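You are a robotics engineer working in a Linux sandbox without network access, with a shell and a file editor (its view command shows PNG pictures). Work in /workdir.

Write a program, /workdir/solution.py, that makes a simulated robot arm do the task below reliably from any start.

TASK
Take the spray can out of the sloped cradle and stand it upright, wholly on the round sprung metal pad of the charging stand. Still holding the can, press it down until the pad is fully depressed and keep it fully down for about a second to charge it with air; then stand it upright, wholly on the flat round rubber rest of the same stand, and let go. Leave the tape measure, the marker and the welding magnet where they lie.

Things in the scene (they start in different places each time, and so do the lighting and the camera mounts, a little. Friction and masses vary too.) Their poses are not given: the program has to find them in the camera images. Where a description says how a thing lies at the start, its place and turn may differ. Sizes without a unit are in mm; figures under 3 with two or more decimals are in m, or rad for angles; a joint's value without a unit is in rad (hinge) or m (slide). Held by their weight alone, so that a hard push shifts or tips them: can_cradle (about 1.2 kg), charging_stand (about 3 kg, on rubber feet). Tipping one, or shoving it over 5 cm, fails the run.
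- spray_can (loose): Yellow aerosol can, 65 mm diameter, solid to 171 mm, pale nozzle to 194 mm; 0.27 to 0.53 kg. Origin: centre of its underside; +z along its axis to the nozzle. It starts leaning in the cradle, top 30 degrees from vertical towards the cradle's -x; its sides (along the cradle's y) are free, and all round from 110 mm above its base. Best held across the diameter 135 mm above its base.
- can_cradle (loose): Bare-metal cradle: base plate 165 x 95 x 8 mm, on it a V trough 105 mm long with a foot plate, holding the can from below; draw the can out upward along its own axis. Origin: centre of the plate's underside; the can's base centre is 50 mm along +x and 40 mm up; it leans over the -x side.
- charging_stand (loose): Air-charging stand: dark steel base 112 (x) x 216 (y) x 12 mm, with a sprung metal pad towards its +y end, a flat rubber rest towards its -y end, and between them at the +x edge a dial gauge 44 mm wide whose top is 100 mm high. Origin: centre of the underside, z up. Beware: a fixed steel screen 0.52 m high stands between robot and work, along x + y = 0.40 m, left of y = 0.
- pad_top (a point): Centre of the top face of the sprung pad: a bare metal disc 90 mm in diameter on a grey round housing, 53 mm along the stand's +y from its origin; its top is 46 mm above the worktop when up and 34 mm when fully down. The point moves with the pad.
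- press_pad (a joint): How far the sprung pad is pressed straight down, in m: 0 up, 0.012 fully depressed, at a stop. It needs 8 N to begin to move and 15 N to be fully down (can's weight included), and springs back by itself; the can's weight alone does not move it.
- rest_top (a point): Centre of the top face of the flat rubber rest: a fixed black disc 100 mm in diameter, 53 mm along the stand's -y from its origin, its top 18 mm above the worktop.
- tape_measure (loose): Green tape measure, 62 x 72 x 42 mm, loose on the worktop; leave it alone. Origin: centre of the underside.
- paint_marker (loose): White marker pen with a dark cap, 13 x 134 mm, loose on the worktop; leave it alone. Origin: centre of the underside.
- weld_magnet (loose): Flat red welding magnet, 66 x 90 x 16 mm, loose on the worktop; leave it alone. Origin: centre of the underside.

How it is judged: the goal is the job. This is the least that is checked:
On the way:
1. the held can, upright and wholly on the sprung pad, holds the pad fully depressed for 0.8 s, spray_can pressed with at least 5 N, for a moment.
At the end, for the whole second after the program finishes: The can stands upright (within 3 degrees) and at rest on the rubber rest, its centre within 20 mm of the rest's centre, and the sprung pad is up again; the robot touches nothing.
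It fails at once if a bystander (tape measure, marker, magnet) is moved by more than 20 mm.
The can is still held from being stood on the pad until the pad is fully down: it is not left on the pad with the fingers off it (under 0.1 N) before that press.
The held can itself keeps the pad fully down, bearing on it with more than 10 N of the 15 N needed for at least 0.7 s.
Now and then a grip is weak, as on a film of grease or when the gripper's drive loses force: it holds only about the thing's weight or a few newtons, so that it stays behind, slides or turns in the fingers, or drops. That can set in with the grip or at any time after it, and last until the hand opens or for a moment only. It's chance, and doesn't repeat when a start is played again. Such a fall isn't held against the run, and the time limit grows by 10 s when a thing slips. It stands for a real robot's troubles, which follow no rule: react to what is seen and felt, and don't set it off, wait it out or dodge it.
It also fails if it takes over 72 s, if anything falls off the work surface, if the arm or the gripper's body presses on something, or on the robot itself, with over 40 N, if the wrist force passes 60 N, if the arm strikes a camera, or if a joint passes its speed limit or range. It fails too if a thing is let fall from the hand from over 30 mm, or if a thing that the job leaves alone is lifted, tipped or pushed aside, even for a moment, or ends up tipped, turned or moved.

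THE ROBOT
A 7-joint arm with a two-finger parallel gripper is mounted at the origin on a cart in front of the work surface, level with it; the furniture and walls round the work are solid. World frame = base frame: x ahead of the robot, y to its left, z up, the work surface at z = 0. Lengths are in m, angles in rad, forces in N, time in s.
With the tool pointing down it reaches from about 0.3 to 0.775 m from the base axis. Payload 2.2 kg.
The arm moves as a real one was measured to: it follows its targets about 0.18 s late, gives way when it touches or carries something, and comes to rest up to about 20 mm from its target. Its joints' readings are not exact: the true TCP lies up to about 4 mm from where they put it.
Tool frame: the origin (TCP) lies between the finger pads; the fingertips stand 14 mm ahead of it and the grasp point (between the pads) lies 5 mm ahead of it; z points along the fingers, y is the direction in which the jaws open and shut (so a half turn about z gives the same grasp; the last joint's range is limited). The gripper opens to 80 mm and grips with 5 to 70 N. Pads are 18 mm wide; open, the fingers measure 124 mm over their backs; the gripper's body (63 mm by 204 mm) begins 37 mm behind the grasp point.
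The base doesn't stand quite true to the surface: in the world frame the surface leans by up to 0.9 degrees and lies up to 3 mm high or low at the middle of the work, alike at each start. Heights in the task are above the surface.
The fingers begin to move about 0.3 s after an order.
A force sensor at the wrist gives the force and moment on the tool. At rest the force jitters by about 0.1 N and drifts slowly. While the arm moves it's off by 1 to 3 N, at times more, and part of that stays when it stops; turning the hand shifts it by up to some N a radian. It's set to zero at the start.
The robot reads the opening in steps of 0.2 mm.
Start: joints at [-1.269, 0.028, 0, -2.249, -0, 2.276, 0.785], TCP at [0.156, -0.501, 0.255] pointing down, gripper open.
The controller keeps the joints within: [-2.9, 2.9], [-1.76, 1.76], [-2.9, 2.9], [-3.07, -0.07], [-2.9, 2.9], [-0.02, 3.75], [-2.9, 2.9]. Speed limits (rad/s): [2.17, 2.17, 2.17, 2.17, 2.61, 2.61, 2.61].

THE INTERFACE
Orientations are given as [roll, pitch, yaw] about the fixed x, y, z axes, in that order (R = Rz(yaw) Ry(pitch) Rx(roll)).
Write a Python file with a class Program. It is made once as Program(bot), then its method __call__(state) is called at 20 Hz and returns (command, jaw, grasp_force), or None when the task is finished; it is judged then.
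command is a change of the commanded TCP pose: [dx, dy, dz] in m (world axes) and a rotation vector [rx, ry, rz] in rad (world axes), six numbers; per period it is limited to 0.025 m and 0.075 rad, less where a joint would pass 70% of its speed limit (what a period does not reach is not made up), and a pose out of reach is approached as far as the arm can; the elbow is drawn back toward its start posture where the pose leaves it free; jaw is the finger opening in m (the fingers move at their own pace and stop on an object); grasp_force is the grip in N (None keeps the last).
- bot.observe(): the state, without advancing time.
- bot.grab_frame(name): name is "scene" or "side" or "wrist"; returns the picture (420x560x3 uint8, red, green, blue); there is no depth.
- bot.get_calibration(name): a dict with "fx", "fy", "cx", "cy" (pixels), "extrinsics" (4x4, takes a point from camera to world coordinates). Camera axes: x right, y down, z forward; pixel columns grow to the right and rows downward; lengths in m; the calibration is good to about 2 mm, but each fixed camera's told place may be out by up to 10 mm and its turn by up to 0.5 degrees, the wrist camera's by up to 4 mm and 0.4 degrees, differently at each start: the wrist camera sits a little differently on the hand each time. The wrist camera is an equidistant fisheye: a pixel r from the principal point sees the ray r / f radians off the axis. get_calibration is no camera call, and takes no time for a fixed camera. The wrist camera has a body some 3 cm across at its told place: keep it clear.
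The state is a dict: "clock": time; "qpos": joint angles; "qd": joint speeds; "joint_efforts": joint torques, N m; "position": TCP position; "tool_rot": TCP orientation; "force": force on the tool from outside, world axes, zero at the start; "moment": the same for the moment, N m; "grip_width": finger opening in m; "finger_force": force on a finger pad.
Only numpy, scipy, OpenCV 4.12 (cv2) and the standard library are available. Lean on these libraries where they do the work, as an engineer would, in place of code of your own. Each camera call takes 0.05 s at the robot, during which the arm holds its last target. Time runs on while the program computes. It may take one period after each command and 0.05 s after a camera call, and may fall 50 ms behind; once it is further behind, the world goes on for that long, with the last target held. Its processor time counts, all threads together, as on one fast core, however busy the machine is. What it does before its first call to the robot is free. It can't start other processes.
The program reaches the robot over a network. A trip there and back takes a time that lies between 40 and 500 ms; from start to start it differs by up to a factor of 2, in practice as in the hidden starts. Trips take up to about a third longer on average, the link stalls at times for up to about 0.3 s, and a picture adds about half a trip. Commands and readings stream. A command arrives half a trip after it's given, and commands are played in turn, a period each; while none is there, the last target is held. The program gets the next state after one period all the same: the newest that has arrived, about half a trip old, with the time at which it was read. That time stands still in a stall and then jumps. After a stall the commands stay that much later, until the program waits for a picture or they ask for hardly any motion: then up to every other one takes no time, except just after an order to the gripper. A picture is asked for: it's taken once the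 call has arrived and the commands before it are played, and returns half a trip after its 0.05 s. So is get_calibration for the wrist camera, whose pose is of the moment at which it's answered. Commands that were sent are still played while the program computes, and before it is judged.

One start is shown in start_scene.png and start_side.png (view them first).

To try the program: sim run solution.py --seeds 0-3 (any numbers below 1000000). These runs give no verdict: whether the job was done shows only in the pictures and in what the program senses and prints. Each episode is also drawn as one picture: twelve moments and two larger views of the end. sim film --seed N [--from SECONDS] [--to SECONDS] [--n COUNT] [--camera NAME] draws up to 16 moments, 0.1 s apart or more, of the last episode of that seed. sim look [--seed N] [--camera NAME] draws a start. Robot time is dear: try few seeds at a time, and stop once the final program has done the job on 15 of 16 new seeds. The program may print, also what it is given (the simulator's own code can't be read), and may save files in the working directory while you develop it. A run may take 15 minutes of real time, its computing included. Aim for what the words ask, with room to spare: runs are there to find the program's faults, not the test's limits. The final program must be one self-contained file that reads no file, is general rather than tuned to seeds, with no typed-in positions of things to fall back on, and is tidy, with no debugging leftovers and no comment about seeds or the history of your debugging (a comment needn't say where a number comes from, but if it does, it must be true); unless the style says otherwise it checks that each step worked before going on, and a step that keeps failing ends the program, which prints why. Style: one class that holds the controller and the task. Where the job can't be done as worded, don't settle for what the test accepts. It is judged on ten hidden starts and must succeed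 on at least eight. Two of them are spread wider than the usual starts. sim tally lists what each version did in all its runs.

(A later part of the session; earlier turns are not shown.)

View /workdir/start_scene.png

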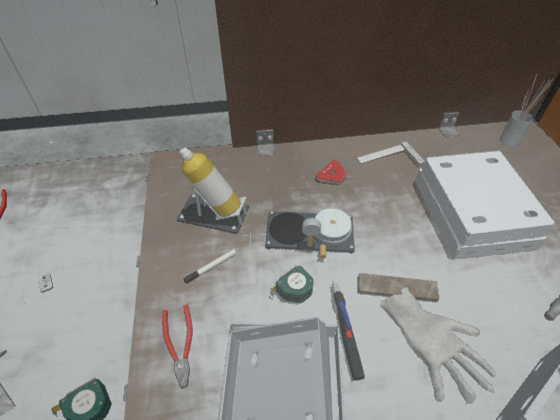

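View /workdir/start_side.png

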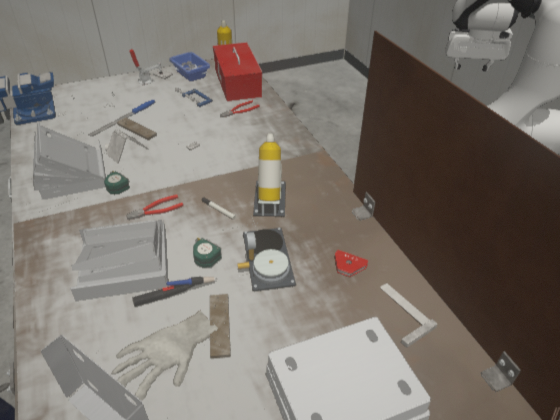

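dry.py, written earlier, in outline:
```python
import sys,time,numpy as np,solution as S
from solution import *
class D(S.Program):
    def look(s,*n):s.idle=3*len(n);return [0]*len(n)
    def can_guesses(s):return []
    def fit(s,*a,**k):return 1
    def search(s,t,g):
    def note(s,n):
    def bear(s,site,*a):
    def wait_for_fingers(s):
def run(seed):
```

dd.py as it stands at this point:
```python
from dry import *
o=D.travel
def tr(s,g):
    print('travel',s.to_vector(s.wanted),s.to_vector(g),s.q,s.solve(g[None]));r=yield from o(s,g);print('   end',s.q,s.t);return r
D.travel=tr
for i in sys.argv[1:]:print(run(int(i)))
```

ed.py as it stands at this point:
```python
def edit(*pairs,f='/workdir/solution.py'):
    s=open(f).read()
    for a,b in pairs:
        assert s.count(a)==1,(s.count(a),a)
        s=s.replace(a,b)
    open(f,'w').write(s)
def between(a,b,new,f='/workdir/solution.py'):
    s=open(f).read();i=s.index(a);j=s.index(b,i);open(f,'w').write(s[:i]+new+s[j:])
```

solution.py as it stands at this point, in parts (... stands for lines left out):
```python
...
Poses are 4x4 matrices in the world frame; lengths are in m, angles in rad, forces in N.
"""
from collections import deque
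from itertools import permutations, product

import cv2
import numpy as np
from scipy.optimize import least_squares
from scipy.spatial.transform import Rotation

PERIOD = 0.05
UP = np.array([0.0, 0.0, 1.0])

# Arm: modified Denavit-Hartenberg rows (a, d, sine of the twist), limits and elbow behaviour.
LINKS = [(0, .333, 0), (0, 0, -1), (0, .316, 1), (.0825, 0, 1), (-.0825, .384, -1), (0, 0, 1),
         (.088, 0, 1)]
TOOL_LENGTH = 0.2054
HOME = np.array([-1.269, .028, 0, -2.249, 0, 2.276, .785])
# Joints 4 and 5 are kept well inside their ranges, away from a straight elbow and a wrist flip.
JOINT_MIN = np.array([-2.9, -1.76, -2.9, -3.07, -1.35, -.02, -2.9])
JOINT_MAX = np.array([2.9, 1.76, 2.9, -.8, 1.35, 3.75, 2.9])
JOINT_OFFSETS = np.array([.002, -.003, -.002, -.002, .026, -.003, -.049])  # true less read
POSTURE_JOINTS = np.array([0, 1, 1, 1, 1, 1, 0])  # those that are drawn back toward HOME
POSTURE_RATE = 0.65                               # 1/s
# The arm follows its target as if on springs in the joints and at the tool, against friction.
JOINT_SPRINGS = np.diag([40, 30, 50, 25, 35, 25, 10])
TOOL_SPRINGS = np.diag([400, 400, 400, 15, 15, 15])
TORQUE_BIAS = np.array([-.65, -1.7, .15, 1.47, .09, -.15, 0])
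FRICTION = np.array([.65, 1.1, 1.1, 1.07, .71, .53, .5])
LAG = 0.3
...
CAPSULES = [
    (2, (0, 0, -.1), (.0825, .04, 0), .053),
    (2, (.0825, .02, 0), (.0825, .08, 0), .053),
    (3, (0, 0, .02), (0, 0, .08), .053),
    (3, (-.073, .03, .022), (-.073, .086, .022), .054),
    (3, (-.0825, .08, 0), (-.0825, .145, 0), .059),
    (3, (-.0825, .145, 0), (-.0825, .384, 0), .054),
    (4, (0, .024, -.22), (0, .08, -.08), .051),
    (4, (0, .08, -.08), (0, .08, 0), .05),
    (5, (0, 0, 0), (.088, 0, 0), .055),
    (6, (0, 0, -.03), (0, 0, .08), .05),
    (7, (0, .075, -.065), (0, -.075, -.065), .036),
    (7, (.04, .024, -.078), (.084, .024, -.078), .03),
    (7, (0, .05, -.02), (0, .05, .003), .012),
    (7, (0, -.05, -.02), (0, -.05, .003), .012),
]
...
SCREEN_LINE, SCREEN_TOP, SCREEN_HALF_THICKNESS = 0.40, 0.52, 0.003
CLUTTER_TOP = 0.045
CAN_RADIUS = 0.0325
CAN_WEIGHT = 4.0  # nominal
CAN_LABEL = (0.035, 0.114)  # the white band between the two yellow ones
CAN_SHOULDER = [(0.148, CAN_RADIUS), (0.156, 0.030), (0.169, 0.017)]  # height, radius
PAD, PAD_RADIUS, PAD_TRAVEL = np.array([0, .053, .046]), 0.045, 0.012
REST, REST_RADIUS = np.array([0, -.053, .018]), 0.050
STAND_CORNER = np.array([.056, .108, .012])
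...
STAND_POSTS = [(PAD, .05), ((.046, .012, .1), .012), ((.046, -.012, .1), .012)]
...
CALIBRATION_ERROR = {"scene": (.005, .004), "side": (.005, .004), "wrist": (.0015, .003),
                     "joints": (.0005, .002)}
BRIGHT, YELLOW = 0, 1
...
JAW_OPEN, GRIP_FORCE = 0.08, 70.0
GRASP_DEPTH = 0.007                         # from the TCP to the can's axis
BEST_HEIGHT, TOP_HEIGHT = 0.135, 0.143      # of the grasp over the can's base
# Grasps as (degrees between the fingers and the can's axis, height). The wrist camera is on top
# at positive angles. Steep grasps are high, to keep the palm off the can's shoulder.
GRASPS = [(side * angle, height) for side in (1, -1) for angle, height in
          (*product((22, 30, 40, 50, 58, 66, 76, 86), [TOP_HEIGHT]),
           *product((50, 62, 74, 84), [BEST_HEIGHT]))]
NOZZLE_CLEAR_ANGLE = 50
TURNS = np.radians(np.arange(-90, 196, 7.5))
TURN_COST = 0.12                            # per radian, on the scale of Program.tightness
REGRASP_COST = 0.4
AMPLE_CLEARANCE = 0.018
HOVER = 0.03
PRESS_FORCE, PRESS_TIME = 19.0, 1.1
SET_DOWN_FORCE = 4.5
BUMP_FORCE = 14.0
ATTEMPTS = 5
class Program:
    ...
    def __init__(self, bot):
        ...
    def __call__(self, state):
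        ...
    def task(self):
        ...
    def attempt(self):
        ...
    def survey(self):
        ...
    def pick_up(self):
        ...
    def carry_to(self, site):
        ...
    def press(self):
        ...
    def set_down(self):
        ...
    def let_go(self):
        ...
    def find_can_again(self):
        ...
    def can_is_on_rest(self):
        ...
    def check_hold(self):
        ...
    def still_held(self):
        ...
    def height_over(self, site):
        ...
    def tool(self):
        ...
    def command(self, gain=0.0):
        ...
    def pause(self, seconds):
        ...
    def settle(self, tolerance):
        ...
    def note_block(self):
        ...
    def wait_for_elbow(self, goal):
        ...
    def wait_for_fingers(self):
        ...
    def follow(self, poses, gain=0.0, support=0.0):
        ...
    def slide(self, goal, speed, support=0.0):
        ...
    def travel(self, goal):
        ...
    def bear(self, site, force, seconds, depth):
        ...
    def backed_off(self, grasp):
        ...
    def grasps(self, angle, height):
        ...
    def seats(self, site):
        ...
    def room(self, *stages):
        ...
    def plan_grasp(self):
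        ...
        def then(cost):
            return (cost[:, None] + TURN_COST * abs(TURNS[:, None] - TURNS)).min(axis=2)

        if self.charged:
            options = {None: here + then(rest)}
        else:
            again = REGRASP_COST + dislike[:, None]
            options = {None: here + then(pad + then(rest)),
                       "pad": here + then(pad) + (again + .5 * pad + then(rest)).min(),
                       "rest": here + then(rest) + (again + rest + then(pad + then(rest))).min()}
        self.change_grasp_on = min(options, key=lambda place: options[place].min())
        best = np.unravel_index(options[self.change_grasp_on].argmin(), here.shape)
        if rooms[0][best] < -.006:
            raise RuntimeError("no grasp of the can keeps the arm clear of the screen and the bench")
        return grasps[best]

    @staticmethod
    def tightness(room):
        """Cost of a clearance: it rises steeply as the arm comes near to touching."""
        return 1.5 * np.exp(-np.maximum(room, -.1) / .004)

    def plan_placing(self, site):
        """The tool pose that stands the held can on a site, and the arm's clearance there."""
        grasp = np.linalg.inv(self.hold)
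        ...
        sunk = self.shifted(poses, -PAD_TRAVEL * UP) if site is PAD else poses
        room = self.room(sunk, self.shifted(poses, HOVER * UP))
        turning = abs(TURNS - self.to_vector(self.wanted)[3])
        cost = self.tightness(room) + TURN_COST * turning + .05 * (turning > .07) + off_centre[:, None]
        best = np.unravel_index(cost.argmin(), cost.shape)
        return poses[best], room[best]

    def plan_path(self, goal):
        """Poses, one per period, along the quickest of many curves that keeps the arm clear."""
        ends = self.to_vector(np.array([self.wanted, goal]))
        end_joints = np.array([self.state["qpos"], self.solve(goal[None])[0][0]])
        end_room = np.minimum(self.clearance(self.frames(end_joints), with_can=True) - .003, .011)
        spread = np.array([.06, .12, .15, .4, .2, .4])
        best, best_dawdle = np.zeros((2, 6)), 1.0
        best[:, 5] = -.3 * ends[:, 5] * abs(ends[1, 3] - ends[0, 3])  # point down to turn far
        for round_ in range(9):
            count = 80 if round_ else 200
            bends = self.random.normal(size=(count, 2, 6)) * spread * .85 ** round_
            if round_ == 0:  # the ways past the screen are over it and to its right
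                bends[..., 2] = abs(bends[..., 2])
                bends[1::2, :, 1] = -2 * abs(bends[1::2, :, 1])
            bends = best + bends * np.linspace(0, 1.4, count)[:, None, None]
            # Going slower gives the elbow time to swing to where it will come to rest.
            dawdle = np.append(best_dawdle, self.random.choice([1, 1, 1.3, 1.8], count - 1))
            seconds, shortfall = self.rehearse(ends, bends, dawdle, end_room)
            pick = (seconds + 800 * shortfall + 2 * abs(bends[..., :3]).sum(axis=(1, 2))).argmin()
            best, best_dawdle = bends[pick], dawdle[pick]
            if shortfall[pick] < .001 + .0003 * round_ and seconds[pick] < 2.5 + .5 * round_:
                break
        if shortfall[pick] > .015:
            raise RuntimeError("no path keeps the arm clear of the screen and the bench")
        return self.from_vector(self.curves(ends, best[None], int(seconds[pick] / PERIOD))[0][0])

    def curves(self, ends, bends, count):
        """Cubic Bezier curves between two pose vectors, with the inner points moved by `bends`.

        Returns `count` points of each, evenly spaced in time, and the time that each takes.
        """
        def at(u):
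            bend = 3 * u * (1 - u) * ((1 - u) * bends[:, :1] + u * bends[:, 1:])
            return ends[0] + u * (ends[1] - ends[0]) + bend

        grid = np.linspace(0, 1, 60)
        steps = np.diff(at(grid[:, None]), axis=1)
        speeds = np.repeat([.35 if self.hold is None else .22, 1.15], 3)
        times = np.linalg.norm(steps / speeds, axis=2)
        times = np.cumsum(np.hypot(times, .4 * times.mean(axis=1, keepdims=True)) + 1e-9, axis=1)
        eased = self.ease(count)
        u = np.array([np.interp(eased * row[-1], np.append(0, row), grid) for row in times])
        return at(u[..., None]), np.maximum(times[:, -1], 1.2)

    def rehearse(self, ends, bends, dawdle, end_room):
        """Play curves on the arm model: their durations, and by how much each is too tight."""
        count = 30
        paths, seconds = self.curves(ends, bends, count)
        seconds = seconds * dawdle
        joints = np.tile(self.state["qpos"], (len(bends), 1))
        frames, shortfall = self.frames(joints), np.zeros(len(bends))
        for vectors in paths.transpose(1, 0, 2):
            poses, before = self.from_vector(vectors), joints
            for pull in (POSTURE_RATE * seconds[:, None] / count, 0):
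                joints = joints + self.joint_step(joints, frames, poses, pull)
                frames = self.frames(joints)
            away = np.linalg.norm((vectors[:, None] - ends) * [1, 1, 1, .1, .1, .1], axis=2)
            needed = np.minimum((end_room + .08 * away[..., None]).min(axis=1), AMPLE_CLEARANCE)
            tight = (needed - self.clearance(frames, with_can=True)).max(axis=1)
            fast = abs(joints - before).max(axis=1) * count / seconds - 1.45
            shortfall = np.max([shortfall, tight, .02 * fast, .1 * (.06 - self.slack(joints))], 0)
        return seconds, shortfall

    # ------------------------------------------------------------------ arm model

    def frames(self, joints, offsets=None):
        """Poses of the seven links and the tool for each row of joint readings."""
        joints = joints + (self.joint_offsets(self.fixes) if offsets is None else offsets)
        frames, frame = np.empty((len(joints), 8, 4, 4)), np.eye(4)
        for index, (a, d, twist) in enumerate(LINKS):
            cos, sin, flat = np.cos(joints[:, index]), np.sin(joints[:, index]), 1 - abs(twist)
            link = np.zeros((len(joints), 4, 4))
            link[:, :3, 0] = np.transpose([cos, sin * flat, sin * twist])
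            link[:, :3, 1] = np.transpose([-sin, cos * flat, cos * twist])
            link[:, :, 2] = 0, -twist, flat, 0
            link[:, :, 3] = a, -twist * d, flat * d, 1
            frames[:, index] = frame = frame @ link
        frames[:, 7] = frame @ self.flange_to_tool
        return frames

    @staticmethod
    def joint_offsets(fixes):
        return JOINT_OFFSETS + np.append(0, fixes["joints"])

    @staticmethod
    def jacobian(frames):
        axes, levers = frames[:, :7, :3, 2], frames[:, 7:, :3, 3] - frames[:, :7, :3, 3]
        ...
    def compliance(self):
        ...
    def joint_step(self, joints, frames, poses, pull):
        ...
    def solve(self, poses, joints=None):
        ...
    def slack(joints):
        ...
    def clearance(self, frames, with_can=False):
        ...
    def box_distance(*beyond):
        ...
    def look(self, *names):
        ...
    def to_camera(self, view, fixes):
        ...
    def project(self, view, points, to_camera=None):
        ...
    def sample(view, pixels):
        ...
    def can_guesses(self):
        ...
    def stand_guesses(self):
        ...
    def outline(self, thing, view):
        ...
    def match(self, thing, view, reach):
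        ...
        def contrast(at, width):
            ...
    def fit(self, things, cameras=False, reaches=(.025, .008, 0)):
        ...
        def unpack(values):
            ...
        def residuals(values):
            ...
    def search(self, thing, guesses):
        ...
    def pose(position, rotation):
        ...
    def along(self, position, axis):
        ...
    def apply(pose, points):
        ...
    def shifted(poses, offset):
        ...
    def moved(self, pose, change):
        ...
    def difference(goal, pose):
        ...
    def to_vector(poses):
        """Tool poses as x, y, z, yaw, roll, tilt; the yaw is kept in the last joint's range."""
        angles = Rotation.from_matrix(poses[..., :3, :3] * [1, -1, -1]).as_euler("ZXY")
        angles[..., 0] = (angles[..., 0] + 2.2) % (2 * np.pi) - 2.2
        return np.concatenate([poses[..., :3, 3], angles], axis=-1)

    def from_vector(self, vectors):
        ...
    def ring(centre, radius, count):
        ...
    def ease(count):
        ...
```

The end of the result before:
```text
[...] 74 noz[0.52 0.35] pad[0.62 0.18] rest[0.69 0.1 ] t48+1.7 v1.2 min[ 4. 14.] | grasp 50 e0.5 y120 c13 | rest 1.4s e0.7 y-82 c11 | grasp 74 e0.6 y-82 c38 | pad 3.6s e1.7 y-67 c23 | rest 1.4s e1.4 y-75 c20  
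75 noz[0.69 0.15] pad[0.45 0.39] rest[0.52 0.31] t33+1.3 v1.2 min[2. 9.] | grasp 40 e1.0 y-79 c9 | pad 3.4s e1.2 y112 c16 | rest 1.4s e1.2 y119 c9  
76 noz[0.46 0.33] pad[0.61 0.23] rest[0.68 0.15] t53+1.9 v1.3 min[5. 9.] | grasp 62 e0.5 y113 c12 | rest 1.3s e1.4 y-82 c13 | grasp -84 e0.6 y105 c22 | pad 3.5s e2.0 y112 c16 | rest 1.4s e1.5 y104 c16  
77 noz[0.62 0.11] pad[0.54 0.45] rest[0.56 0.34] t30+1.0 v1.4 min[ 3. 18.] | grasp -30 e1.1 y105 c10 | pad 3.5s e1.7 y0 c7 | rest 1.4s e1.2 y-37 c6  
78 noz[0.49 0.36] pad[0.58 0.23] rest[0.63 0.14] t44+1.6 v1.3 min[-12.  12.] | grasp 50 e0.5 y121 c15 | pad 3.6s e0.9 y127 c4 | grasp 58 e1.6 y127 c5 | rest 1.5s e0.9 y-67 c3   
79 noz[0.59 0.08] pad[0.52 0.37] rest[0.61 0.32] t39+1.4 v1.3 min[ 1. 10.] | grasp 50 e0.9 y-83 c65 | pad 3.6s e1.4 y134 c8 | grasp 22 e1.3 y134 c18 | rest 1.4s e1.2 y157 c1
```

```bash
cd /workdir; export OMP_NUM_THREADS=1 OPENBLAS_NUM_THREADS=1; cat > dd.py <<'E'
from dry import *
o=D.travel;rh=D.rehearse
def re(s,e,b,d,er):
    t,sh=rh(s,e,b,d,er);i=(t+800*sh+2*abs(b[...,:3]).sum((1,2))).argmin();s.h.append('%.1f/%.0f'%(t[i],sh[i]*1000));s.b=b[i],d[i];return t,sh
def tr(s,g):
    s.h=[];a=s.to_vector(s.wanted);q=s.q;m=1
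    gen=o(s,g)
    for c in gen:m=min(m,s.clearance(s.frames(s.q[None]))[0,0]);yield c
    if len(s.h)>5:print('travel',a,s.to_vector(g),q,'->',s.q,s.solve(g[None])[0],'\n  ',*s.h,'min %.0f'%(m*1000),s.b[0].ravel(),s.b[1])
    return True
D.travel=tr;D.rehearse=re
for i in sys.argv[1:]:print(run(int(i)))
E
python3 dd.py 22 78 10 26 58 60
```

```text
travel [ 0.52  0.38  0.28  2.33 -0.11  0.64] [ 0.6   0.15  0.22 -1.05  0.    1.15] [ 1.02  0.35 -0.26 -1.85 -0.71  2.16 -0.28] -> [0.14 1.84 0.76 0.58 0.38 0.79 2.22] [[-0.37  0.77  0.46 -1.49  0.64  1.56  1.73]] 
   10.5/20 8.7/19 8.7/16 8.9/15 8.9/15 8.8/14 8.9/12 8.9/12 8.9/9 min -62 [ 0.11 -0.55  0.27  0.51 -0.16 -1.32  0.08 -0.6   0.46 -0.74  0.62 -0.71] 1.3
Giving up: no path keeps the arm clear of the screen and the bench
22 noz[0.51 0.41] pad[0.6  0.16] rest[0.6  0.05] t32+1.7 v1.9 min[-62.  14.] | grasp 66 e1.0 y132 c13 | pad 3.6s e0.7 y-59 c-62
Changing the grasp on the pad, to reach the rest clear of the screen.
travel [0.58 0.24 0.22 2.23 0.   1.02] [ 0.64  0.13  0.19 -1.18 -0.    1.01] [ 1.    0.47 -0.42 -1.94 -1.06  2.11 -0.08] -> [-0.26  0.75  0.3  -1.49  0.68  1.69  1.73] [[-0.36  0.77  0.43 -1.5   0.61  1.74  1.77]] 
   7.1/38 7.3/29 7.7/23 8.2/20 8.2/18 8.3/17 8.5/13 8.7/12 8.7/11 min -12 [-0.1  -0.07 -0.04 -0.77  0.18 -1.37  0.03 -0.46  0.37 -0.61  0.16 -0.19] 1.8
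Done: the can is charged and stands on the rest.
78 noz[0.49 0.36] pad[0.58 0.23] rest[0.63 0.14] t44+1.6 v1.3 min[-12.  12.] | grasp 50 e0.5 y121 c15 | pad 3.6s e0.9 y127 c4 | grasp 58 e1.6 y127 c5 | rest 1.5s e0.9 y-67 c3
travel [ 0.51  0.28  0.27  1.93 -0.12  0.57] [ 0.63  0.13  0.21 -1.18 -0.    1.08] [ 0.84  0.24 -0.19 -1.97 -0.64  2.06 -0.08] -> [-0.29  0.72  0.31 -1.52  0.73  1.64  1.71] [[-0.39  0.75  0.45 -1.53  0.65  1.69  1.77]] 
   7.5/36 7.6/34 8.0/30 8.3/24 8.7/19 9.3/16 9.2/14 9.5/14 9.5/13 min -6 [-0.15 -0.1   0.03 -0.3  -0.11 -0.39  0.1  -0.67  0.35  0.16  0.15 -1.42] 1.8
Done: the can is charged and stands on the rest.
10 noz[0.51 0.31] pad[0.62 0.14] rest[0.71 0.08] t35+1.2 v1.3 min[-6.  8.] | grasp 62 e0.7 y110 c10 | pad 3.4s e1.1 y-67 c12 | rest 1.3s e1.9 y-75 c12
travel [ 0.56  0.33  0.28  2.33 -0.09  0.64] [ 0.62  0.16  0.22 -1.05  0.    1.15] [ 0.89  0.34 -0.25 -1.86 -0.72  2.22 -0.38] -> [-0.28  0.8   0.37 -1.39  0.68  1.5   1.73] [[-0.35  0.83  0.47 -1.4   0.62  1.55  1.77]] 
   5.8/39 7.5/21 10.3/11 10.1/10 10.1/10 10.4/7 10.4/7 10.4/7 10.5/7 min -7 [ 0.01 -0.12 -0.04 -0.6   0.55 -0.44 -0.12 -0.83  0.33 -0.54 -0.34 -0.39] 1.8
Done: the can is charged and stands on the rest.
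26 noz[0.55 0.36] pad[0.62 0.16] rest[0.61 0.06] t39+1.2 v1.2 min[-7. 15.] | grasp 66 e1.6 y133 c12 | pad 3.5s e1.1 y-59 c6 | rest 1.4s e1.2 y-60 c37
Changing the grasp on the pad, to reach the rest clear of the screen.
travel [0.58 0.24 0.22 2.36 0.   1.02] [ 0.61  0.12  0.19 -1.18  0.    1.01] [ 0.96  0.44 -0.4  -1.99 -1.19  2.21 -0.08] -> [-0.31  0.66  0.33 -1.64  0.68  1.73  1.68] [[-0.38  0.68  0.42 -1.64  0.64  1.76  1.71]] 
   7.4/26 8.4/18 8.6/17 8.9/15 9.6/10 9.7/10 10.8/6 10.9/4 10.6/4 min -6 [-0.11 -0.09  0.04  0.22  0.34 -0.44  0.02 -0.79  0.35 -1.04  0.38 -0.88] 1.8
Done: the can is charged and stands on the rest.
58 noz[0.51 0.4 ] pad[0.58 0.23] rest[0.6  0.13] t46+1.6 v1.3 min[-7. 12.] | grasp 50 e1.4 y124 c12 | pad 3.5s e1.7 y127 c5 | grasp 58 e1.2 y134 c3 | rest 1.4s e1.0 y-67 c2
travel [ 0.57  0.34  0.28  2.48 -0.04  0.63] [ 0.6   0.14  0.22 -1.05  0.    1.15] [ 0.87  0.36 -0.24 -1.85 -0.73  2.28 -0.53] -> [-0.28  0.74  0.3  -1.48  0.7   1.49  1.67] [[-0.39  0.77  0.46 -1.49  0.63  1.54  1.72]] 
   5.9/36 7.9/17 7.9/15 8.3/13 8.1/13 8.1/13 8.1/13 8.1/13 8.1/13 min -5 [-0.05 -0.26 -0.07 -0.4   0.5  -0.7   0.01 -0.75  0.49 -0.65  0.1  -0.9 ] 1.3
Done: the can is charged and stands on the rest.
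60 noz[0.55 0.36] pad[0.6  0.14] rest[0.59 0.04] t33+1.2 v1.3 min[-5. 15.] | grasp 66 e2.0 y141 c9 | pad 3.5s e0.9 y-59 c14 | rest 1.3s e1.6 y-60 c48
```

```bash
cd /workdir; python3 - <<'E'
from ed import *
between('    def plan_path(self','    # ------------------------------------------------------------------ arm model','''    def plan_path(self, goal):
        """Poses, one per period, along the quickest of many curves that keeps the arm clear."""
        ends = self.to_vector(np.array([self.wanted, goal]))
        end_joints = np.array([self.state["qpos"], self.solve(goal[None])[0][0]])
        end_room = np.minimum(self.clearance(self.frames(end_joints), with_can=True) - .002, .011)
        bends = self.detours(ends, 250)
        # Going slower gives the elbow time to swing to where it will come to rest.
        dawdle = self.random.choice([1, 1, 1.4], len(bends))
        for round_ in range(16):
            seconds, shortfall = self.rehearse(ends, bends, dawdle, end_room)
            cost = seconds + 800 * shortfall.max(axis=1) + 800 * shortfall.mean(axis=1)
            best = np.argsort(cost + abs(bends[..., :3]).sum(axis=(1, 2)))[:6]
            path, duration, short = bends[best[0]], seconds[best[0]], shortfall[best[0]].max()
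            if short < .001 + .0002 * round_ and duration < 2.5 + .7 * round_:
                break
            parents = np.append(best, self.random.choice(best, 74, p=[.4, .2, .1, .1, .1, .1]))
            size = np.append(np.zeros(len(best)), np.geomspace(.1, 1, 74))[:, None, None]
            change = self.random.normal(size=(80, 4, 6)) * [.04, .15, .08, .3, .15, .3]
            bends = bends[parents] + size * change
            dawdle = np.maximum(1, dawdle[parents] + .3 * size[:, 0, 0] * self.random.normal(size=80))
        if short > .012:
            raise RuntimeError("no path keeps the arm clear of the screen and the bench")
        return self.from_vector(self.curves(ends, path[None], int(duration / PERIOD))[0][0])

    def detours(self, ends, count):
        """Random bends that lift the hand, swing it right of the screen, or point it down."""
        draw = self.random.random
        share = np.array([1, 3, 6, 8])[:, None] / 9
        line = ends[0] + share * (ends[1] - ends[0])
        middle, width = draw((count, 1, 3)), .2 + .6 * draw((count, 1, 3))
        amount = np.exp(-((share - middle) / width) ** 2) * np.maximum(0, 1.5 * draw((count, 1, 3)) - .5)
        bends = np.zeros((count, 4, 6))
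        bends[..., 1] = amount[..., 0] * np.minimum(-.6 - line[:, 1], 0)
        bends[..., 2] = amount[..., 1] * .3
        bends[..., 5] = amount[..., 2] * -1.2 * line[:, 5]
        bends[:50] *= np.linspace(0, .5, 50)[:, None, None]
        return bends

    def curves(self, ends, bends, count):
        """Splines between two pose vectors, their four inner control points moved by `bends`.

        Returns `count` points of each, evenly spaced in time, and the time that each takes.
        """
        def at(u):
            return ends[0] + u[..., None] * (ends[1] - ends[0]) + SPLINE(u)[..., 1:-1] @ bends

        grid = np.linspace(0, 1, 60)
        speed = .35 if self.hold is None else .25
        times = np.linalg.norm(np.diff(at(grid), axis=1) / [speed, speed / .6, speed, 1.2, 1.2, 1.2],
                               axis=2)
        times = np.cumsum(np.hypot(times, .4 * times.mean(axis=1, keepdims=True)) + 1e-9, axis=1)
        eased = self.ease(count)
        u = np.array([np.interp(eased * row[-1], np.append(0, row), grid) for row in times])
        return at(u), np.maximum(times[:, -1], 1.2)

    def rehearse(self, ends, bends, dawdle, end_room):
        """Play curves on the arm model: their durations, and how much too tight each point is."""
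        count = 30
        paths, seconds = self.curves(ends, bends, count)
        seconds = seconds * dawdle
        joints = np.tile(self.state["qpos"], (len(bends), 1))
        frames, shortfall = self.frames(joints), []
        for vectors in paths.transpose(1, 0, 2):
            poses, before = self.from_vector(vectors), joints
            for pull in (POSTURE_RATE * seconds[:, None] / count, 0):
                joints = joints + self.joint_step(joints, frames, poses, pull)
                frames = self.frames(joints)
            away = np.linalg.norm((vectors[:, None] - ends) * [1, .6, 1, .1, .1, .1], axis=2)
            needed = np.minimum((end_room + .1 * away[..., None]).min(axis=1), [.02, .03])
            tight = (needed - self.clearance(frames, with_can=True)).max(axis=1)
            fast = abs(joints - before).max(axis=1) * count / seconds - 1.45
            shortfall.append(np.max([tight, .02 * fast, .1 * (.06 - self.slack(joints))], axis=0))
        return seconds, np.maximum(np.transpose(shortfall), 0)

''')
between('''        """Tool poses as x, y, z''','    @staticmethod\n    def ring','''        """Tool poses as radius, bearing, z, yaw, roll, tilt, with a yaw that the arm can take."""
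        angles = Rotation.from_matrix(poses[..., :3, :3] * [1, -1, -1]).as_euler("ZXY")
        angles[..., 0] = (angles[..., 0] + 2.2) % (2 * np.pi) - 2.2
        x, y, z = poses[..., :3, 3].T
        return np.transpose([np.hypot(x, y), np.arctan2(y, x), z, *angles.T])

    def from_vector(self, vectors):
        radius, bearing, z = vectors[:, :3].T
        position = np.transpose([radius * np.cos(bearing), radius * np.sin(bearing), z])
        return self.pose(position, Rotation.from_euler("ZXY", vectors[:, 3:])) * [1, -1, -1, 1]

''')
edit(('from scipy.optimize','from scipy.interpolate import BSpline\nfrom scipy.optimize'),
('UP = np.array([0.0, 0.0, 1.0])\n','UP = np.array([0.0, 0.0, 1.0])\nSPLINE = BSpline(np.clip(np.arange(-3, 7) / 3, 0, 1), np.eye(6), 3)  # weights of six control points\n'),
('2.9, -.8, 1.35','2.9, -1.0, 1.35'),
('(again + rest + then(pad + then(rest))).min()}','(3 * again + then(pad + then(rest))).min()}'),
('TURN_COST = 0.12 ','TURN_COST = 0.16 '),
)
E
export OMP_NUM_THREADS=1 OPENBLAS_NUM_THREADS=1; python3 dry.py 0 120 > dry.txt; cat > ds.py <<'E'
import re,numpy as np
T=[]
for l in open('dry.txt'):
    m=re.search(r' t(\d+)\+([\d.]+) v([\d.]+) min\[\s*(\S+)\s+(\S+)\]',l);x=list(map(float,m.groups()));T.append(x)
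    if x[0]>43 or x[3]<0 or x[4]<7 or 'iving' in l or 'FAIL' in l or 'The' in l:print(l.strip()[:260])
print(np.percentile(T,[0,10,50,90,100],axis=0))
E
python3 ds.py
```

```text
8 noz[0.5  0.33] pad[0.58 0.24] rest[0.61 0.14] t33+1.3 v1.3 min[-2. -4.] | grasp 50 e0.5 y120 c12 | pad 3.5s e1.6 y127 c-2 | grasp 30 e0.8 y112 c9 | rest 1.4s e1.1 y104 c-2
12 noz[0.56 0.39] pad[0.58 0.24] rest[0.59 0.14] t33+1.4 v1.4 min[-1. 13.] | grasp 30 e0.9 y124 c7 | pad 3.5s e1.0 y120 c8 | grasp 30 e1.4 y112 c13 | rest 1.4s e0.9 y89 c-0
13 noz[0.59 0.17] pad[0.51 0.46] rest[0.6 0.4] t37+1.4 v1.4 min[-3. 19.] | grasp 50 e0.4 y98 c3 | pad 3.4s e1.7 y172 c7 | grasp -22 e2.2 y0 c12 | rest 1.3s e0.9 y29 c-1
16 noz[0.52 0.29] pad[0.62 0.19] rest[0.62 0.08] t34+1.9 v1.4 min[0. 0.] | grasp 76 e1.2 y118 c9 | pad 3.4s e1.7 y-74 c19 | rest 1.4s e1.9 y-75 c63
22 noz[0.51 0.41] pad[0.6  0.16] rest[0.6  0.05] t41+2.0 v1.3 min[-2. 14.] | grasp 66 e1.0 y132 c13 | pad 3.5s e1.2 y-59 c6 | rest 1.4s e1.6 y-60 c43
26 noz[0.55 0.36] pad[0.62 0.16] rest[0.61 0.06] t39+1.9 v1.4 min[-4. 16.] | grasp 66 e1.7 y133 c12 | pad 3.5s e1.7 y-59 c7 | rest 1.4s e1.7 y-60 c37
41 noz[0.68 0.1 ] pad[0.56 0.47] rest[0.57 0.37] t29+1.2 v1.3 min[1. 6.] | grasp -30 e1.4 y86 c9 | pad 3.6s e1.1 y52 c1 | rest 1.4s e1.6 y-22 c5
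55 noz[0.64 0.15] pad[0.54 0.48] rest[0.56 0.38] t31+1.1 v1.4 min[-3. 16.] | grasp -40 e0.4 y98 c9 | pad 3.5s e1.1 y45 c-3 | rest 1.4s e1.8 y-22 c4
58 noz[0.51 0.4 ] pad[0.58 0.23] rest[0.6  0.13] t45+2.0 v1.4 min[-2. 13.] | grasp 50 e2.1 y123 c12 | pad 3.5s e1.7 y127 c5 | grasp 58 e0.8 y134 c3 | rest 1.4s e0.9 y-67 c2
64 noz[0.55 0.3 ] pad[0.67 0.2 ] rest[0.66 0.09] t36+1.8 v1.3 min[ 5. -0.] | grasp 76 e1.5 y124 c9 | pad 3.5s e1.2 y-74 c13 | rest 1.4s e1.3 y-75 c45
66 noz[0.51 0.39] pad[0.66 0.21] rest[0.66 0.11] t12+1.8 v1.4 min[9. 3.] | grasp 76 e0.6 y132 c9 Giving up: no path keeps the arm clear of the screen and the bench
70 noz[0.54 0.34] pad[0.59 0.22] rest[0.62 0.11] t38+1.8 v1.4 min[3. 5.] | grasp 50 e0.4 y128 c14 | pad 3.5s e1.4 y127 c3 | grasp -86 e1.7 y120 c15 | rest 1.3s e1.2 y120 c28
72 noz[0.54 0.33] pad[0.64 0.14] rest[0.66 0.03] t35+1.7 v1.4 min[8. 5.] | grasp 62 e2.0 y116 c11 | pad 3.5s e1.4 y-67 c16 | rest 1.4s e2.0 y-67 c33
75 noz[0.69 0.15] pad[0.45 0.39] rest[0.52 0.31] t6+1.9 v1.4 min[ 24. 194.] |  Giving up: no path keeps the arm clear of the screen and the bench
76 noz[0.46 0.33] pad[0.61 0.23] rest[0.68 0.15] t37+1.7 v1.3 min[-2. 14.] | grasp 50 e0.8 y107 c16 | pad 3.5s e2.0 y142 c-0 | grasp -86 e0.5 y112 c11 | rest 1.3s e2.4 y97 c34
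78 noz[0.49 0.36] pad[0.58 0.23] rest[0.63 0.14] t45+2.1 v1.3 min[ 1. 12.] | grasp 50 e0.6 y121 c15 | pad 3.6s e1.2 y127 c4 | grasp 58 e1.5 y127 c5 | rest 1.4s e1.1 y-67 c3
82 noz[0.5 0.4] pad[0.66 0.23] rest[0.68 0.13] t49+2.3 v1.4 min[11. 14.] | grasp 62 e0.7 y134 c13 | rest 1.5s e1.3 y-74 c14 | grasp -84 e1.0 y97 c45 | pad 3.6s e2.2 y97 c20 | rest 1.3s e1.2 y97 c46
85 noz[0.69 0.16] pad[0.44 0.43] rest[0.49 0.34] t23+2.8 v2.3 min[-60.  13.] | grasp 40 e1.2 y-80 c-59 Giving up: no path keeps the arm clear of the screen and the bench
94 noz[0.49 0.32] pad[0.55 0.21] rest[0.62 0.13] t38+1.8 v1.3 min[6. 4.] | grasp 50 e0.3 y90 c15 | pad 3.4s e1.0 y112 c6 | grasp -86 e1.5 y127 c12 | rest 1.4s e1.3 y112 c34
98 noz[0.46 0.33] pad[0.67 0.23] rest[0.66 0.13] t47+2.0 v1.4 min[11. 15.] | grasp 62 e0.6 y104 c13 | rest 1.4s e1.8 y-74 c20 | grasp -84 e1.2 y97 c55 | pad 3.6s e2.0 y97 c20 | rest 1.4s e1.5 y97 c54
99 noz[0.65 0.13] pad[0.49 0.44] rest[0.54 0.35] t6+1.8 v1.4 min[ 22. 194.] |  Giving up: no path keeps the arm clear of the screen and the bench
100 noz[0.57 0.36] pad[0.64 0.2 ] rest[0.66 0.1 ] t35+1.4 v1.3 min[-3. 11.] | grasp 40 e2.0 y123 c6 | pad 3.5s e1.4 y142 c-3 | grasp -84 e1.7 y105 c23 | rest 1.3s e2.8 y105 c41
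103 noz[0.68 0.07] pad[0.49 0.41] rest[0.5  0.31] t38+1.5 v1.4 min[10.  4.] | grasp -30 e2.3 y79 c17 | pad 3.6s e1.2 y-37 c13 | grasp 40 e1.1 y127 c13 | rest 1.2s e0.8 y112 c10
104 noz[0.5  0.38] pad[0.64 0.21] rest[0.66 0.11] t39+1.9 v1.4 min[-4. -0.] | grasp 76 e0.9 y123 c5 | pad 3.5s e1.5 y-67 c4 | rest 1.4s e1.6 y-74 c40
108 noz[0.48 0.3 ] pad[0.65 0.21] rest[0.65 0.1 ] t35+1.8 v1.4 min[-1.  2.] | grasp 76 e0.8 y111 c10 | pad 3.5s e1.4 y-74 c13 | rest 1.4s e1.5 y-74 c45
112 noz[0.46 0.35] pad[0.53 0.21] rest[0.61 0.14] t41+1.9 v1.3 min[4. 3.] | grasp 50 e0.3 y90 c16 | pad 3.4s e1.0 y104 c6 | grasp 62 e0.6 y112 c4 | rest 1.4s e1.0 y-67 c8
116 noz[0.51 0.36] pad[0.53 0.21] rest[0.63 0.16] t45+2.0 v1.3 min[-0. -1.] | grasp 50 e0.5 y128 c13 | pad 3.5s e1.1 y104 c5 | grasp 62 e0.6 y112 c4 | rest 1.4s e1.5 y-67 c5
118 noz[0.51 0.29] pad[0.65 0.24] rest[0.67 0.14] t48+2.0 v1.4 min[11. 13.] | grasp 62 e0.5 y104 c13 | rest 1.4s e1.2 y-74 c13 | grasp -84 e1.2 y97 c45 | pad 3.5s e2.1 y105 c12 | rest 1.3s e1.4 y105 c28
119 noz[0.67 0.06] pad[0.52 0.45] rest[0.61 0.38] t28+1.0 v1.4 min[-3. 13.] | grasp -22 e0.6 y84 c13 | pad 3.6s e1.2 y-7 c12 | rest 1.4s e1.0 y29 c-3
[[  6.    1.    1.3 -60.   -4. ]
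 [ 29.    1.1   1.3  -1.    5.9]
 [ 35.    1.5   1.4   4.   13. ]
 [ 39.1   1.9   1.4   9.   17.1]
 [ 49.    2.8   2.3  24.  194. ]]
```

```bash
cd /workdir; export OMP_NUM_THREADS=1 OPENBLAS_NUM_THREADS=1; cat > dd.py <<'E'
from dry import *
o=D.travel;rh=D.rehearse
def re(s,e,b,d,er):
    t,sh=rh(s,e,b,d,er);i=(t+800*sh.max(1)+800*sh.mean(1)+abs(b[...,:3]).sum((1,2))).argmin();s.h.append('%.1f/%.0f'%(t[i],sh[i].max()*1000));s.b=b[i],d[i],(sh[i]*1000).round(),er;return t,sh
def tr(s,g):
    s.h=[];a=s.to_vector(s.wanted);q=s.q;m=1;Q=[]
    try:
        for c in o(s,g):m=min(m,s.clearance(s.frames(s.q[None]))[0,0]);Q.append(np.r_[s.to_vector(s.wanted),s.q]);yield c
    finally:
        if len(s.h)>12 or m<-.005:print('travel',a,s.to_vector(g),q,'->',s.q,s.solve(g[None])[0],'\n  ',*s.h,'min %.0f'%(m*1000),'\n',s.b[0].ravel(),*s.b[1:])
        if m<-.01:print(np.array(Q)[::8])
    return True
D.travel=tr;D.rehearse=re
for i in sys.argv[1:]:print(run(int(i)))
E
python3 dd.py 66 75 85 99
```

```text
travel [ 0.64  0.62  0.28  2.32 -0.12  0.82] [ 0.7   0.3   0.22 -1.31  0.    1.33] [ 1.11  0.35 -0.33 -1.88 -0.88  2.1  -0.15] -> [ 1.11  0.35 -0.33 -1.88 -0.88  2.1  -0.15] [[-0.39  0.92  0.59 -1.4   0.82  1.76  1.85]] 
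   5.8/39 5.9/36 5.7/40 5.9/26 6.3/20 6.4/19 6.6/19 6.4/19 6.5/19 6.4/19 6.4/19 6.4/19 6.4/20 6.4/19 6.4/19 6.4/19 min 1000 
 [ 0.04 -0.    0.02 -0.4  -0.18 -0.48  0.02 -0.09  0.1   0.79 -0.2  -0.34 -0.12 -0.62  0.09 -0.03 -0.   -1.14  0.01 -0.9   0.04 -0.66  0.15 -0.78] 1.0 [ 0.  0.  0.  0.  0.  0.  0.  0.  0.  0.  0.  0.  0.  0.  0.  0.  0.  0.  0.  0.  0.  0.  0.  0.  5. 11. 19. 18. 15. 15.] [[ 0.01 -0.01]
 [ 0.01  0.01]]
Giving up: no path keeps the arm clear of the screen and the bench
66 noz[0.51 0.39] pad[0.66 0.21] rest[0.66 0.11] t12+1.8 v1.4 min[9. 3.] | grasp 76 e0.6 y132 c9
travel [ 0.65  0.5   0.36  1.4   0.   -0.17] [ 0.7   0.14  0.21 -1.51 -0.28  1.15] [ 0.13  0.25  0.36 -1.73  0.03  2.07 -0.1 ] -> [ 0.13  0.25  0.36 -1.73  0.03  2.07 -0.1 ] [[-0.46  0.93  0.52 -1.29  0.68  1.73  2.2 ]] 
   3.5/30 3.5/30 3.5/30 3.5/30 3.6/28 4.0/29 4.0/29 3.8/26 3.8/26 4.1/28 3.9/25 3.9/25 3.9/25 3.9/25 3.9/25 3.9/25 min 1000 
 [ 0.06 -0.14  0.11 -0.25 -0.19 -0.28  0.   -0.31  0.19 -0.07 -0.02 -0.16  0.01 -0.27  0.29 -0.29  0.11  0.17 -0.01 -0.18  0.28  0.18 -0.18 -0.02] 1.0 [ 0.  0.  0.  0.  0.  0.  0.  0.  0.  0. 24. 12. 12. 13. 14. 15. 14. 13. 12. 12. 12. 12. 17. 25. 20.  3.  0.  0.  0.  0.] [[0.01 0.01]
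 [0.01 0.01]]
Giving up: no path keeps the arm clear of the screen and the bench
75 noz[0.69 0.15] pad[0.45 0.39] rest[0.52 0.31] t6+1.7 v1.4 min[ 24. 194.] | 
travel [ 0.65  0.53  0.36  1.4   0.   -0.17] [ 0.7   0.15  0.21 -1.4  -0.14  1.2 ] [ 0.17  0.26  0.37 -1.72  0.02  2.07 -0.05] -> [0.   1.76 0.89 0.36 0.29 1.1  2.41] [[-0.46  0.97  0.53 -1.26  0.68  1.68  2.04]] 
   4.1/27 4.1/27 4.1/27 5.0/26 5.0/22 7.9/12 7.9/12 8.0/12 8.0/12 8.1/12 8.1/12 8.1/12 8.1/12 8.1/12 8.1/12 8.1/12 min -56 
 [-0.02 -1.24 -0.05  0.   -0.01  0.08  0.02 -1.14 -0.12  0.26 -0.21  0.18 -0.06 -0.52  0.05  0.08  0.02 -0.8   0.03 -0.54  0.03  0.09 -0.05  0.17] 1.4718717065878288 [ 0.  0.  0.  0.  0.  0.  3.  0.  0.  0.  0.  0.  0.  0.  0.  0.  0.  0.  0. 11. 11. 11. 11. 11. 11. 11. 12.  0.  0.  0.] [[0.01 0.01]
 [0.01 0.01]]
[[ 0.65  0.53  0.36  1.4  -0.   -0.17  0.17  0.26  0.37 -1.72  0.02  2.07 -0.05]
 [ 0.65  0.5   0.36  1.39 -0.   -0.17  0.21  0.26  0.31 -1.72  0.03  2.07 -0.07]
 [ 0.65  0.42  0.35  1.37 -0.   -0.15  0.21  0.26  0.25 -1.71  0.04  2.06 -0.13]
 [ 0.65  0.29  0.35  1.34 -0.01 -0.13  0.18  0.26  0.16 -1.71  0.05  2.05 -0.21]
 [ 0.65  0.13  0.34  1.29 -0.01 -0.09  0.11  0.27  0.09 -1.71  0.05  2.04 -0.31]
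 [ 0.65 -0.05  0.32  1.24 -0.02 -0.05  0.01  0.29  0.01 -1.71  0.04  2.04 -0.43]
 [ 0.65 -0.24  0.31  1.17 -0.04  0.   -0.1   0.3  -0.06 -1.71  0.02  2.05 -0.55]
 [ 0.65 -0.43  0.29  1.09 -0.06  0.07 -0.22  0.31 -0.13 -1.74 -0.02  2.1  -0.64]
 [ 0.66 -0.6   0.27  0.98 -0.09  0.15 -0.32  0.34 -0.2  -1.78 -0.07  2.19 -0.68]
 [ 0.67 -0.69  0.24  0.76 -0.15  0.25 -0.39  0.38 -0.27 -1.82 -0.17  2.28 -0.6 ]
 [ 0.67 -0.61  0.23  0.49 -0.18  0.27 -0.32  0.44 -0.3  -1.79 -0.25  2.26 -0.24]
 [ 0.66 -0.51  0.25  0.22 -0.17  0.24 -0.23  0.49 -0.31 -1.67 -0.22  2.1   0.09]
 [ 0.66 -0.42  0.26 -0.07 -0.15  0.24 -0.17  0.5  -0.28 -1.58 -0.15  1.93  0.39]
 [ 0.66 -0.35  0.28 -0.36 -0.13  0.35 -0.14  0.55 -0.24 -1.42 -0.07  1.71  0.7 ]
 [ 0.68 -0.31  0.27 -0.61 -0.14  0.59 -0.2   0.8  -0.2  -0.92  0.06  1.24  0.99]
 [ 0.7  -0.27  0.26 -0.84 -0.15  0.85 -0.35  1.21 -0.03 -0.33  0.17  0.84  1.28]
 [ 0.71 -0.17  0.25 -1.05 -0.15  1.06 -0.42  1.25  0.19 -0.35  0.24  0.79  1.62]
 [ 0.71 -0.06  0.23 -1.21 -0.15  1.16 -0.47  1.34  0.54 -0.39  0.28  0.94  2.01]
 [ 0.71  0.05  0.22 -1.31 -0.15  1.2  -0.42  1.44  0.93 -0.36  0.12  1.13  2.24]
 [ 0.7   0.12  0.21 -1.38 -0.14  1.2  -0.2   1.62  0.94  0.01  0.2   1.12  2.35]
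 [ 0.7   0.15  0.21 -1.4  -0.14  1.2  -0.01  1.74  0.89  0.33  0.28  1.1   2.4 ]]
travel [ 0.71  0.17  0.28 -1.4  -0.14  1.2 ] [ 0.62  0.78  0.22  2.23 -0.    0.7 ] [-0.    1.7   0.7   0.36  0.51  1.11  2.53] -> [-0.    1.7   0.7   0.36  0.51  1.11  2.53] [[ 1.22  0.48 -0.3  -1.77 -0.6   1.95 -0.17]] 
   5.1/138 5.2/138 5.5/138 5.1/138 5.2/138 5.2/138 5.2/138 5.2/138 5.2/138 5.2/138 6.1/137 6.1/137 6.2/137 6.0/137 6.2/137 6.2/136 min 1000 
 [ 0.05 -0.46  0.01  0.38 -0.32 -0.99 -0.09 -0.53  0.03 -0.2   0.06 -0.68 -0.01  0.01  0.05  0.02 -0.01 -1.65  0.01  0.25  0.18  0.15 -0.17 -1.  ] 1.0 [136. 125. 101.  58.  11.  11.  11.  11.   6.   4.   0.   0.   0.   0.   0.   0.   0.   0.   0.   0.   0.   0.   0.   0.   0.   0.   0.   0.   0.   0.] [[-0.06 -0.01]
 [ 0.01  0.01]]
Giving up: no path keeps the arm clear of the screen and the bench
85 noz[0.69 0.16] pad[0.44 0.43] rest[0.49 0.34] t23+2.8 v2.3 min[-60.  13.] | grasp 40 e1.2 y-80 c-59
travel [ 0.64  0.51  0.36  1.4   0.   -0.17] [ 0.67  0.12  0.21 -1.37 -0.32  1.12] [ 0.15  0.23  0.36 -1.75  0.04  2.08 -0.08] -> [ 0.15  0.23  0.36 -1.75  0.04  2.08 -0.08] [[-0.46  0.92  0.48 -1.26  0.61  1.56  2.18]] 
   4.0/30 4.8/27 4.9/22 4.9/22 4.9/22 4.8/23 5.0/21 5.0/21 5.0/21 5.0/21 6.5/13 6.5/13 6.7/13 6.7/13 6.7/13 6.7/13 min 1000 
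 [-0.02 -0.62  0.04 -0.31  0.05 -0.42 -0.01 -1.17  0.02 -0.43 -0.01  0.07  0.04 -0.68 -0.04  0.24 -0.05 -0.04  0.03 -0.57  0.08 -0.24 -0.29  0.25] 1.3361856145166369 [ 0.  0.  0.  0.  0.  0.  0.  0.  0.  0.  0.  0.  0.  0.  0.  0. 13. 11. 11. 11. 11. 11. 11. 11. 13. 11.  1.  0.  0.  0.] [[0.01 0.01]
 [0.01 0.01]]
Giving up: no path keeps the arm clear of the screen and the bench
99 noz[0.65 0.13] pad[0.49 0.44] rest[0.54 0.35] t6+1.7 v1.4 min[ 22. 194.] |
```

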